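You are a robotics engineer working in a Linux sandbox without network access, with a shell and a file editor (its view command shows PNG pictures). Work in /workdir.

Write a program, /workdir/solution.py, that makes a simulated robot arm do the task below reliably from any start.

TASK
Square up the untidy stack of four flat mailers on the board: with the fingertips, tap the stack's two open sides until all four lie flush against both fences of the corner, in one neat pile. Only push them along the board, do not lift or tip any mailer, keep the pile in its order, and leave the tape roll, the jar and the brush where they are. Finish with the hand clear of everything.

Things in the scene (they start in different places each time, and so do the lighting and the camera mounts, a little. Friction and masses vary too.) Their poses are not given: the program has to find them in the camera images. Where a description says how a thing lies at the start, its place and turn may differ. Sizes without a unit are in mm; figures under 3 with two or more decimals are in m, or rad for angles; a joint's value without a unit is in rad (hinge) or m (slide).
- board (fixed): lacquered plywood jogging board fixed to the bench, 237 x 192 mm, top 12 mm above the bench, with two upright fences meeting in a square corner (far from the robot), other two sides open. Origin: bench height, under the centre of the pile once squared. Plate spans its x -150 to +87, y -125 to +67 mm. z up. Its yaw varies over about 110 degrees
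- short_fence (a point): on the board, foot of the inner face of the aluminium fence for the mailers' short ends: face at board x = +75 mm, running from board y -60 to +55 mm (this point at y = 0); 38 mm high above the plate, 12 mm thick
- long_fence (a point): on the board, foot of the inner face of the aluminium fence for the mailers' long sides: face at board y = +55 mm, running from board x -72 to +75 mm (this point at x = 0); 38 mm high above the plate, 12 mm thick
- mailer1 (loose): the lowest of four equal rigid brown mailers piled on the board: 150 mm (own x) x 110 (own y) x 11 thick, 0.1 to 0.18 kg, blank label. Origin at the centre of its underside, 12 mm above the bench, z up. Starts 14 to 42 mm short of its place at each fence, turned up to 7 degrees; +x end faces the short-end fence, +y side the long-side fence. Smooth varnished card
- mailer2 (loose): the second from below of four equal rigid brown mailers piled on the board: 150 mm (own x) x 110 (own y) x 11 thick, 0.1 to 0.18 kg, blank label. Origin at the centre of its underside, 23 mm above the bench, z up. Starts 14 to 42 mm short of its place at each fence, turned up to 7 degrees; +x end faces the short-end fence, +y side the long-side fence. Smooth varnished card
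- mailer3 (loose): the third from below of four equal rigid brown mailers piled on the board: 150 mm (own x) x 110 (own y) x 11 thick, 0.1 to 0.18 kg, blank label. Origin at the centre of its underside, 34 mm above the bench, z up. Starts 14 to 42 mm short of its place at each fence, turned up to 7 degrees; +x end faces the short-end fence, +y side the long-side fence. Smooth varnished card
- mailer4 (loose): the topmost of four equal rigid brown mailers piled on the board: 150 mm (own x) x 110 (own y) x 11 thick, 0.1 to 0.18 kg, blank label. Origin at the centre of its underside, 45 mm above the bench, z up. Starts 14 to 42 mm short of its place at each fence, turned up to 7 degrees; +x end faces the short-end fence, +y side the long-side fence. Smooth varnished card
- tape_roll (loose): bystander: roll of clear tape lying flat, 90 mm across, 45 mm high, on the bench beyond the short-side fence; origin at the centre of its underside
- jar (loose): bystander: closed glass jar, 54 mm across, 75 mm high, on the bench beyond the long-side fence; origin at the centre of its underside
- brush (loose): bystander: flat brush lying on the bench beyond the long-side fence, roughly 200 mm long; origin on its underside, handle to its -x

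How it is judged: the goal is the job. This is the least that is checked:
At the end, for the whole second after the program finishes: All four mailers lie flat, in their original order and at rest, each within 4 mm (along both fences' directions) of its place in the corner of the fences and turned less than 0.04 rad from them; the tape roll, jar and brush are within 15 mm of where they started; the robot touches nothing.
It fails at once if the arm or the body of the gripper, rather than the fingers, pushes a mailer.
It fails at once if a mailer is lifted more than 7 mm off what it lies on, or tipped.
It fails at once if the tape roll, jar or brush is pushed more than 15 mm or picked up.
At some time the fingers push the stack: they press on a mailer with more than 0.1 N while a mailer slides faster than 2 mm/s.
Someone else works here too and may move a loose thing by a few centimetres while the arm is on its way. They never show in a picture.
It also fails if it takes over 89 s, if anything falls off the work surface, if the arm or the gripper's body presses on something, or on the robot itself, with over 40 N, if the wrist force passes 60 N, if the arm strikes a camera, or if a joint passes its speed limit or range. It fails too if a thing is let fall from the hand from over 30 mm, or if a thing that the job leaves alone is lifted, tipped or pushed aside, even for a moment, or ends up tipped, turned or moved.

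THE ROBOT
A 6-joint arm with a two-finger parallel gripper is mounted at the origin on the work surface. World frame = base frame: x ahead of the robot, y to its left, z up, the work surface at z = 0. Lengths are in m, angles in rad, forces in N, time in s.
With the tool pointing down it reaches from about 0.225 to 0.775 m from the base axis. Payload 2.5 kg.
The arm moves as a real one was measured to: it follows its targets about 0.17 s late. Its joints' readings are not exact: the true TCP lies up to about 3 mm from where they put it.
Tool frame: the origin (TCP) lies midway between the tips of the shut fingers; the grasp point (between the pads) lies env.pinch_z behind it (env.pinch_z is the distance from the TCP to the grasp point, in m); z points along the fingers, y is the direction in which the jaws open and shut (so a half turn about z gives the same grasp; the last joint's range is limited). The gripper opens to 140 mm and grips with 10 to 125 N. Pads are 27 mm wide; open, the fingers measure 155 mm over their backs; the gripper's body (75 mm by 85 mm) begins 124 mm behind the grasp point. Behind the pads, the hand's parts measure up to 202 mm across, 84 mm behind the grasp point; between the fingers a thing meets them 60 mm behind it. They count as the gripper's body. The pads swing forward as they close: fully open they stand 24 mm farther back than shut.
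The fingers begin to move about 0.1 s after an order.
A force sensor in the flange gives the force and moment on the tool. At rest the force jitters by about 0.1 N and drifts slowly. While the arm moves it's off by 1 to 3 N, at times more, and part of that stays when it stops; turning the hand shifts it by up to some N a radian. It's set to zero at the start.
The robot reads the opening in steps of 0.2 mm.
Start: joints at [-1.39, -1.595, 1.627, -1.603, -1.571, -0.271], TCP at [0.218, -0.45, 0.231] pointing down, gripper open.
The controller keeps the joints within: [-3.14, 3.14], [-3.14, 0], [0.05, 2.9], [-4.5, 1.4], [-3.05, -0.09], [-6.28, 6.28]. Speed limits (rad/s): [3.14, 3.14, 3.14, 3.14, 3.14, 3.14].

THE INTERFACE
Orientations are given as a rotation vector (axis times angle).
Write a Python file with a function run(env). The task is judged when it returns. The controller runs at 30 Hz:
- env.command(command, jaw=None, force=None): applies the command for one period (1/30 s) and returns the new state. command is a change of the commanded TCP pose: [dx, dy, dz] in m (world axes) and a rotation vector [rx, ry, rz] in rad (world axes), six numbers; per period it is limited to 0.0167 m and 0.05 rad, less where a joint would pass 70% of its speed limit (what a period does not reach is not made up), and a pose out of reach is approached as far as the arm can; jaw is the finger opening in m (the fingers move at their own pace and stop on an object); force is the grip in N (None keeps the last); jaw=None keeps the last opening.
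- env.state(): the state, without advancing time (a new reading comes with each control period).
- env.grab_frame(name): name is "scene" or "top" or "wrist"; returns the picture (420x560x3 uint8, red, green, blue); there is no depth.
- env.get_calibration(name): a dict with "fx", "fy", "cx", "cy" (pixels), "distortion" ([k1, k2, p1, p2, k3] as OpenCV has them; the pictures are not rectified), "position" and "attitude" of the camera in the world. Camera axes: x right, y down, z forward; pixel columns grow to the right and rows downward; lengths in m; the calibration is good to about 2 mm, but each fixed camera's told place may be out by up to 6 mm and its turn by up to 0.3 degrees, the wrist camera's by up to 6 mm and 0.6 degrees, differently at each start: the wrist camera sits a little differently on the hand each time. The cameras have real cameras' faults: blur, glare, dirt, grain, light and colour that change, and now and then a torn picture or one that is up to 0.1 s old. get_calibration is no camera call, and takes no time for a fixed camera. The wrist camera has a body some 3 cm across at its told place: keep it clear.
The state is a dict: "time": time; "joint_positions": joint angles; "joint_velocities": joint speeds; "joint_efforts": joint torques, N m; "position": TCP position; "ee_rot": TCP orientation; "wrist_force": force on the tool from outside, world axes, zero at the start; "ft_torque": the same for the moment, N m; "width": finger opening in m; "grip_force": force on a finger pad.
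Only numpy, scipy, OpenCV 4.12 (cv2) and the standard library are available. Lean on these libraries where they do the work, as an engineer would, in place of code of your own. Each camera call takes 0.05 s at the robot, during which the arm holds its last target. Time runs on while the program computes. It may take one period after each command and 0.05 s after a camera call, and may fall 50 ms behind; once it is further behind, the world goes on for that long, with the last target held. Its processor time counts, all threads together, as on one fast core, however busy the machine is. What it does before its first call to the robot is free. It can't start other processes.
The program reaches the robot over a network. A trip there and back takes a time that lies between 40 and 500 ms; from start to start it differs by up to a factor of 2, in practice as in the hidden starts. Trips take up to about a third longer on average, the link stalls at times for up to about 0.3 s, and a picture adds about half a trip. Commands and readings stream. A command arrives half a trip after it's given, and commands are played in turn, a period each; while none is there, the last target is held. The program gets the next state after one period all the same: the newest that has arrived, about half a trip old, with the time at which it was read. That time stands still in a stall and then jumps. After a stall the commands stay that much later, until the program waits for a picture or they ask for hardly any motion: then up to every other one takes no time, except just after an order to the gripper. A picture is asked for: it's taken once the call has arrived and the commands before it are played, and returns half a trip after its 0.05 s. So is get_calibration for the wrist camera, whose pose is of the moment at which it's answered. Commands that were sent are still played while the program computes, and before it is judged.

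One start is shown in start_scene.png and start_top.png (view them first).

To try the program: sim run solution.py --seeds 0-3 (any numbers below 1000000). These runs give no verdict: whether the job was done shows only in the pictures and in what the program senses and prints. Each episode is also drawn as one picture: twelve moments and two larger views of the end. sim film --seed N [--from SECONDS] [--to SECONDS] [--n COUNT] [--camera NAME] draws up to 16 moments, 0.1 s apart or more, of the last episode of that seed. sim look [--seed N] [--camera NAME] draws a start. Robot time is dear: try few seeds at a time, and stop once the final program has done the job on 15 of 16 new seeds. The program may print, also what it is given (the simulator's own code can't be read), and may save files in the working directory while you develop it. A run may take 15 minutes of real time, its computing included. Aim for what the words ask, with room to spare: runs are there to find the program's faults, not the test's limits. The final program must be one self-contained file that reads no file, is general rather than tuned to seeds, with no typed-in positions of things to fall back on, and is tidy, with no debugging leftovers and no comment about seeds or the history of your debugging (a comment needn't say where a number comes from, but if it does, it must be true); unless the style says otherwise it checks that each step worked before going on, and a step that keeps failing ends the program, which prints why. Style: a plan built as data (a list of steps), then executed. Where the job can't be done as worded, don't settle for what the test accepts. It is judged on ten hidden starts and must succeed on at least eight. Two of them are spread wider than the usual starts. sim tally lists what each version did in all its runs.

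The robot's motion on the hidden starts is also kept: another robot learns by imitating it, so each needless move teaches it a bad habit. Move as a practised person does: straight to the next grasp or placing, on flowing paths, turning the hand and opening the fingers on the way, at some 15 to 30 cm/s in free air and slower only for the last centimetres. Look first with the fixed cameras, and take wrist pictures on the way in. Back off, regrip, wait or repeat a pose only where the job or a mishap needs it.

View /workdir/start_scene.png

View /workdir/start_top.png

```bash
cd /workdir; ls -la; sim --help; sim run --help; sim look --help; sim film --help; nproc; python3 -V
```

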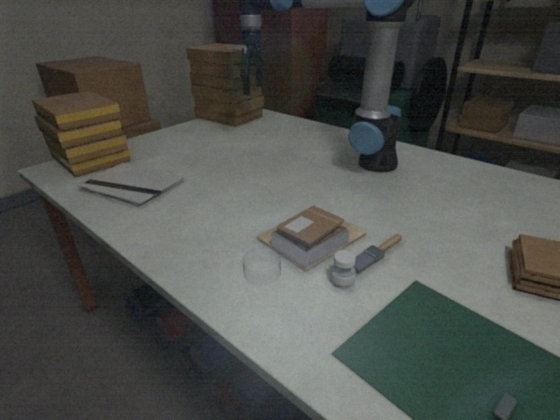

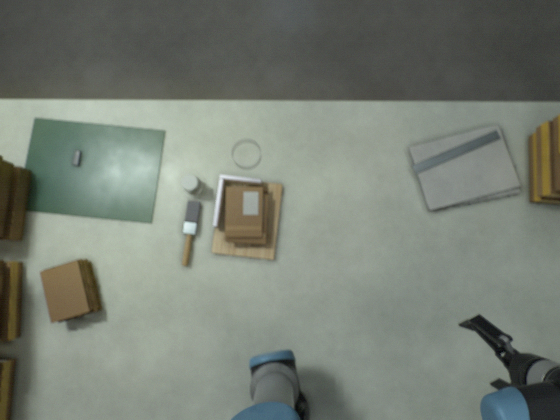

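```text
total 608
drwxr-xr-x  3 agent agent   4096 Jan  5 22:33 .
drwxr-xr-x 23 root  root    4096 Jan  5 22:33 ..
drwxr-xr-x  2 agent agent   4096 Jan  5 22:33 pics
-rw-r--r--  1 agent agent 285404 Jan  1  1970 start_scene.png
-rw-r--r--  1 agent agent 321880 Jan  1  1970 start_top.png
usage: sim [-h] {run,look,film,tally} ...

positional arguments:
  {run,look,film,tally}

options:
  -h, --help            show this help message and exit
usage: sim run [-h] [--seeds SEEDS] [--film] program

positional arguments:
  program

options:
  -h, --help     show this help message and exit
  --seeds SEEDS
  --film
usage: sim look [-h] [--seed SEED] [--camera CAMERA]

options:
  -h, --help       show this help message and exit
  --seed SEED
  --camera CAMERA
usage: sim film [-h] [--seed SEED] [--from START] [--to STOP] [--n N]
                [--camera CAMERA]

options:
  -h, --help       show this help message and exit
  --seed SEED
  --from START
  --to STOP
  --n N
  --camera CAMERA
4
Python 3.13.15
```

```bash
cd /workdir; for s in 1 2 3 4 5 6; do sim look --seed $s --camera top; done; sim look --seed 1 --camera wrist; sim look --seed 1; ls pics; sim tally
```

```text
picture: /workdir/pics/look_1.png
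picture: /workdir/pics/look_2.png
picture: /workdir/pics/look_3.png
picture: /workdir/pics/look_4.png
picture: /workdir/pics/look_5.png
picture: /workdir/pics/look_6.png
picture: /workdir/pics/look_7.png
picture: /workdir/pics/look_8.png
look_1.png
look_2.png
look_3.png
look_4.png
look_5.png
look_6.png
look_7.png
look_8.png
no runs yet
```

```bash
cd /workdir; python3 -c "
import cv2,numpy as np
I=[cv2.imread(f'pics/look_{i}.png') for i in range(1,9)]
print([i.shape for i in I])
I=[cv2.resize(i,(560,420)) for i in I]+[np.zeros((420,560,3),np.uint8)]
cv2.imwrite('m.png',np.vstack([np.hstack(I[k:k+3]) for k in (0,3,6)]))"
```

View /workdir/m.png

```text
[(420, 560, 3), (420, 560, 3), (420, 560, 3), (420, 560, 3), (420, 560, 3), (420, 560, 3), (420, 560, 3), (420, 560, 3)]
```

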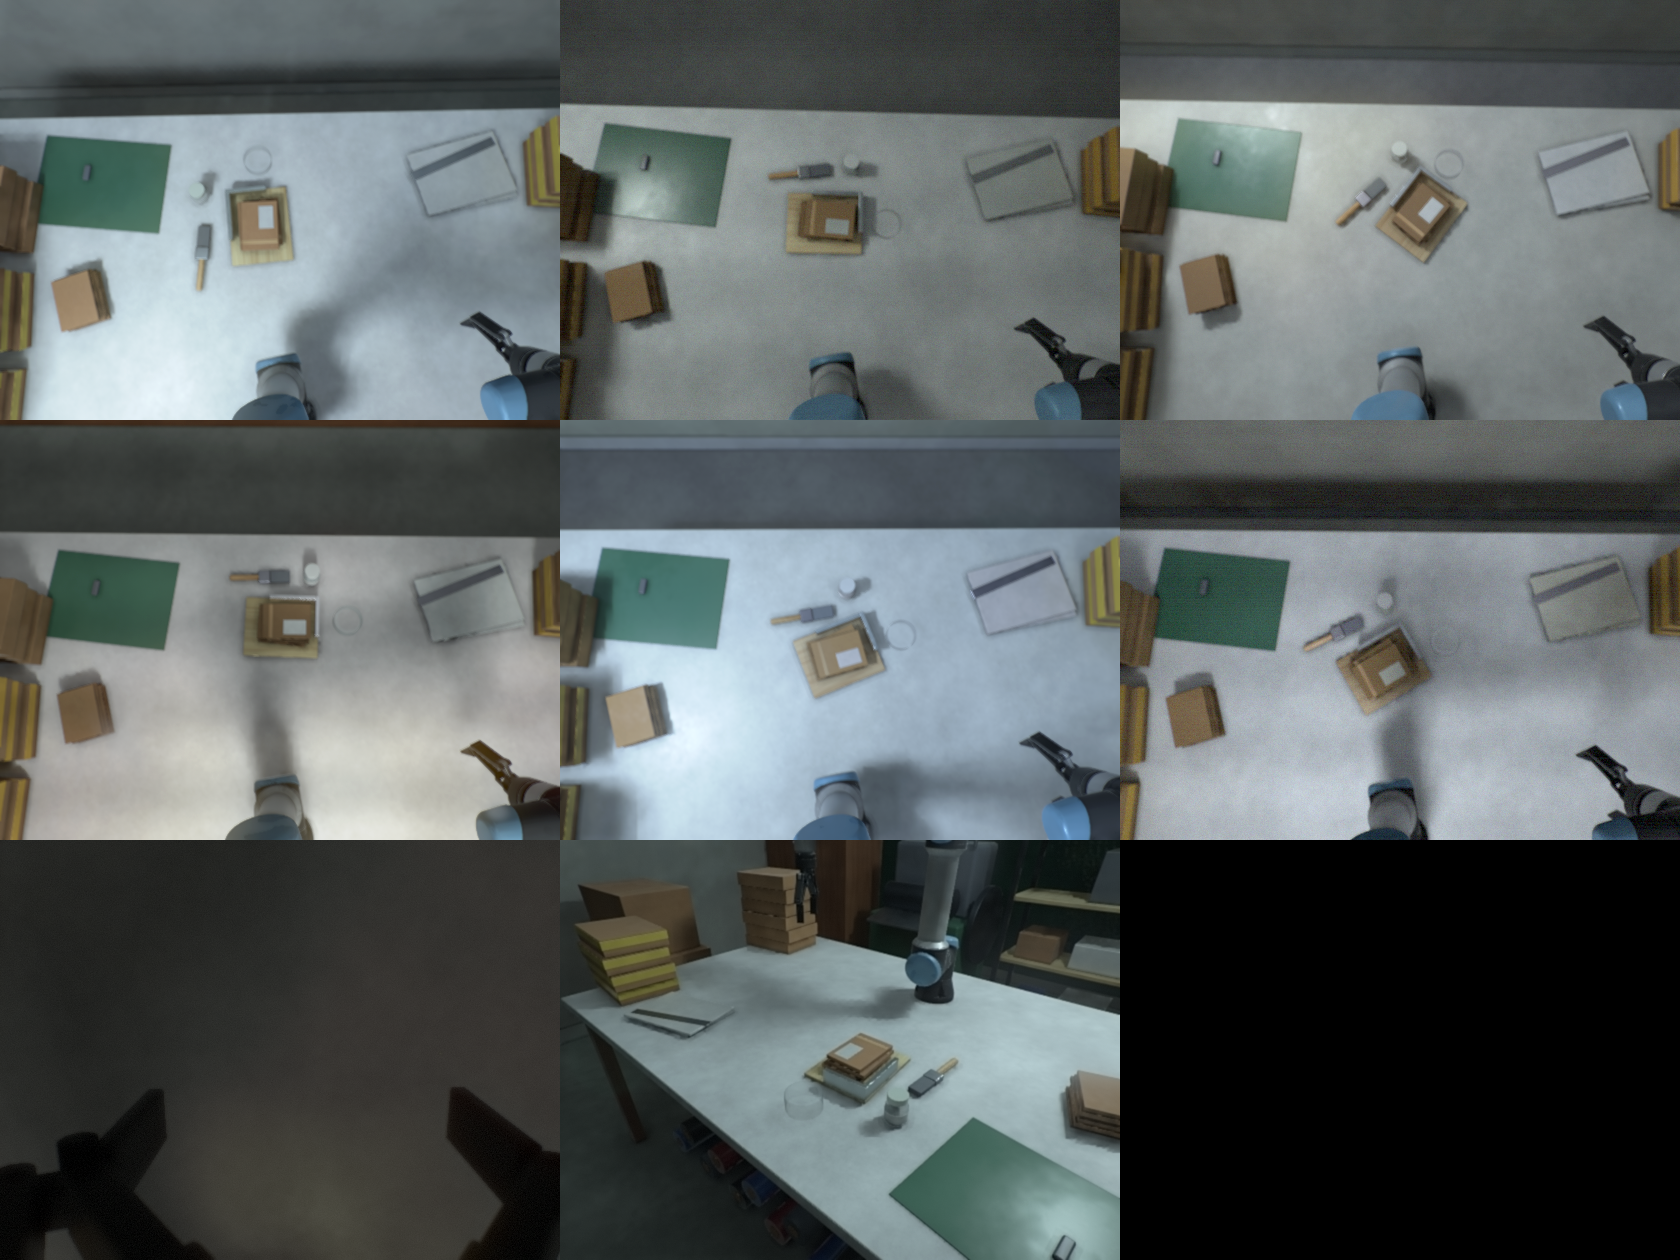

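```bash
cd /workdir; mkdir -p data; cat > grab.py <<'E'
import numpy as np, pickle, time, os
from scipy.spatial.transform import Rotation as R
def run(env):
    d={}
    t=[env.state()['time']]
    for n in ('top','scene','wrist'):
        d[n]=(env.grab_frame(n),env.get_calibration(n)); t.append(env.state()['time'])
    s=env.state(); d['s']=s
    c=d['wrist'][1]
    Rt=R.from_rotvec(s['ee_rot'])
    np.set_printoptions(precision=4,suppress=True)
    k=int(d['top'][0].sum())
    print(k,t,env.pinch_z,Rt.inv().apply(np.array(c['position'])-s['position']),(Rt.inv()*R.from_rotvec(c['attitude'])).as_matrix())
    print(s,[d[n][1] for n in ('top','scene','wrist')])
    pickle.dump(d,open(f'data/g{k}.pkl','wb'))
E
sim run grab.py --seeds 0-1; ls data
```

```text
seed 0: ran (1.99 s)
  peaks (forces smoothed over 0.04 s; joint_speed as a share of its limit): {'wrist_N': 0.03, 'joint_speed': 0.0}
  printed:
    88641639 [0.0, 0.1333, 0.375, 0.6417] 0.0188 [ 0.0765 -0.0139 -0.2244] [[ 0.0001 -0.9736 -0.2284]
     [ 1.      0.0002 -0.0002]
     [ 0.0003 -0.2284  0.9736]]
    {'time': 0.6417, 'joint_positions': array([-1.3903, -1.5945,  1.6272, -1.6035, -1.5708, -0.2713]), 'joint_velocities': array([-0.0003, -0.0003,  0.0005, -0.0017, -0.001 ,  0.0005]), 'joint_efforts': array([ -0.0111, -22.6284, -23.7342,  -2.6332,   0.0068,  -0.0114]), 'position': array([ 0.2183, -0.4498,  0.2312]), 'ee_rot': array([-2.6626,  1.6673,  0.    ]), 'wrist_force': array([-0.1156,  0.0294,  0.2016]), 'ft_torque': array([0.0032, 0.0024, 0.001 ]), 'grip_force': 0.0, 'width': 0.139986} [{'fx': 380.340625, 'fy': 380.340625, 'cx': 280.6375, 'cy': 210.405625, 'distortion': array([0., 0., 0., 0., 0.]), 'position': array([0.3971, 0.0137, 1.1812]), 'attitude': array([-2.1192,  2.1344, -0.1973])}, {'fx': 373.12333333333333, 'fy': 373.12333333333333, 'cx': 279.5, 'cy': 209.5, 'distortion': array([-0.05,  0.06,  0.  ,  0.  ,  0.  ]), 'position': array([1.233 , 0.6095, 0.6238]), 'attitude': array([-0.9889, -2.2634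,  1.2115])}, {'fx': 427.65333333333336, 'fy': 427.65333333333336, 'cx': 285.72416666666663, 'cy': 209.95499999999998, 'distortion': array([0., 0., 0., 0., 0.]), 'position': array([ 0.2642, -0.5126,  0.4556]), 'attitude': array([ 0.6881, -2.9927, -0.3465])}]
seed 1: ran (2.07 s)
  peaks (forces smoothed over 0.04 s; joint_speed as a share of its limit): {'wrist_N': 0.03, 'joint_speed': 0.0}
  printed:
    94612687 [0.0, 0.1583, 0.3333, 0.7] 0.0188 [ 0.0765 -0.0139 -0.2244] [[ 0.0002 -0.9736 -0.2284]
     [ 1.      0.0002 -0.0002]
     [ 0.0003 -0.2284  0.9736]]
    {'time': 0.7, 'joint_positions': array([-1.3903, -1.5945,  1.6272, -1.6035, -1.5708, -0.2713]), 'joint_velocities': array([-0.0006, -0.0002,  0.0003,  0.0001,  0.0004,  0.0005]), 'joint_efforts': array([  0.019 , -22.6066, -23.7546,  -2.6504,  -0.0051,  -0.0052]), 'position': array([ 0.2183, -0.4498,  0.2312]), 'ee_rot': array([ 2.6626, -1.6674, -0.    ]), 'wrist_force': array([0.004 , 0.299 , 0.0612]), 'ft_torque': array([ 0.0033, -0.0013,  0.0012]), 'grip_force': 0.0, 'width': 0.139986} [{'fx': 380.340625, 'fy': 380.340625, 'cx': 280.6375, 'cy': 210.405625, 'distortion': array([0., 0., 0., 0., 0.]), 'position': array([0.3796, 0.0243, 1.2022]), 'attitude': array([-2.0984,  2.1414, -0.2002])}, {'fx': 373.12333333333333, 'fy': 373.12333333333333, 'cx': 279.5, 'cy': 209.5, 'distortion': array([-0.05,  0.06,  0.  ,  0.  ,  0.  ]), 'position': array([1.2358, 0.5881, 0.5855]), 'attitude': array([-1.0125, -2.2294,  1.2167])}, {'fx': 427.65333333333336, 'fy': 427.65333333333336, 'cx': 285.72416666666663, 'cy': 209.95499999999998, 'distortion': array([0., 0., 0., 0., 0.]), 'position': array([ 0.2642, -0.5126,  0.4556]), 'attitude': array([ 0.6881, -2.9927, -0.3465])}]
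2 run
g88641639.pkl
g94612687.pkl
```

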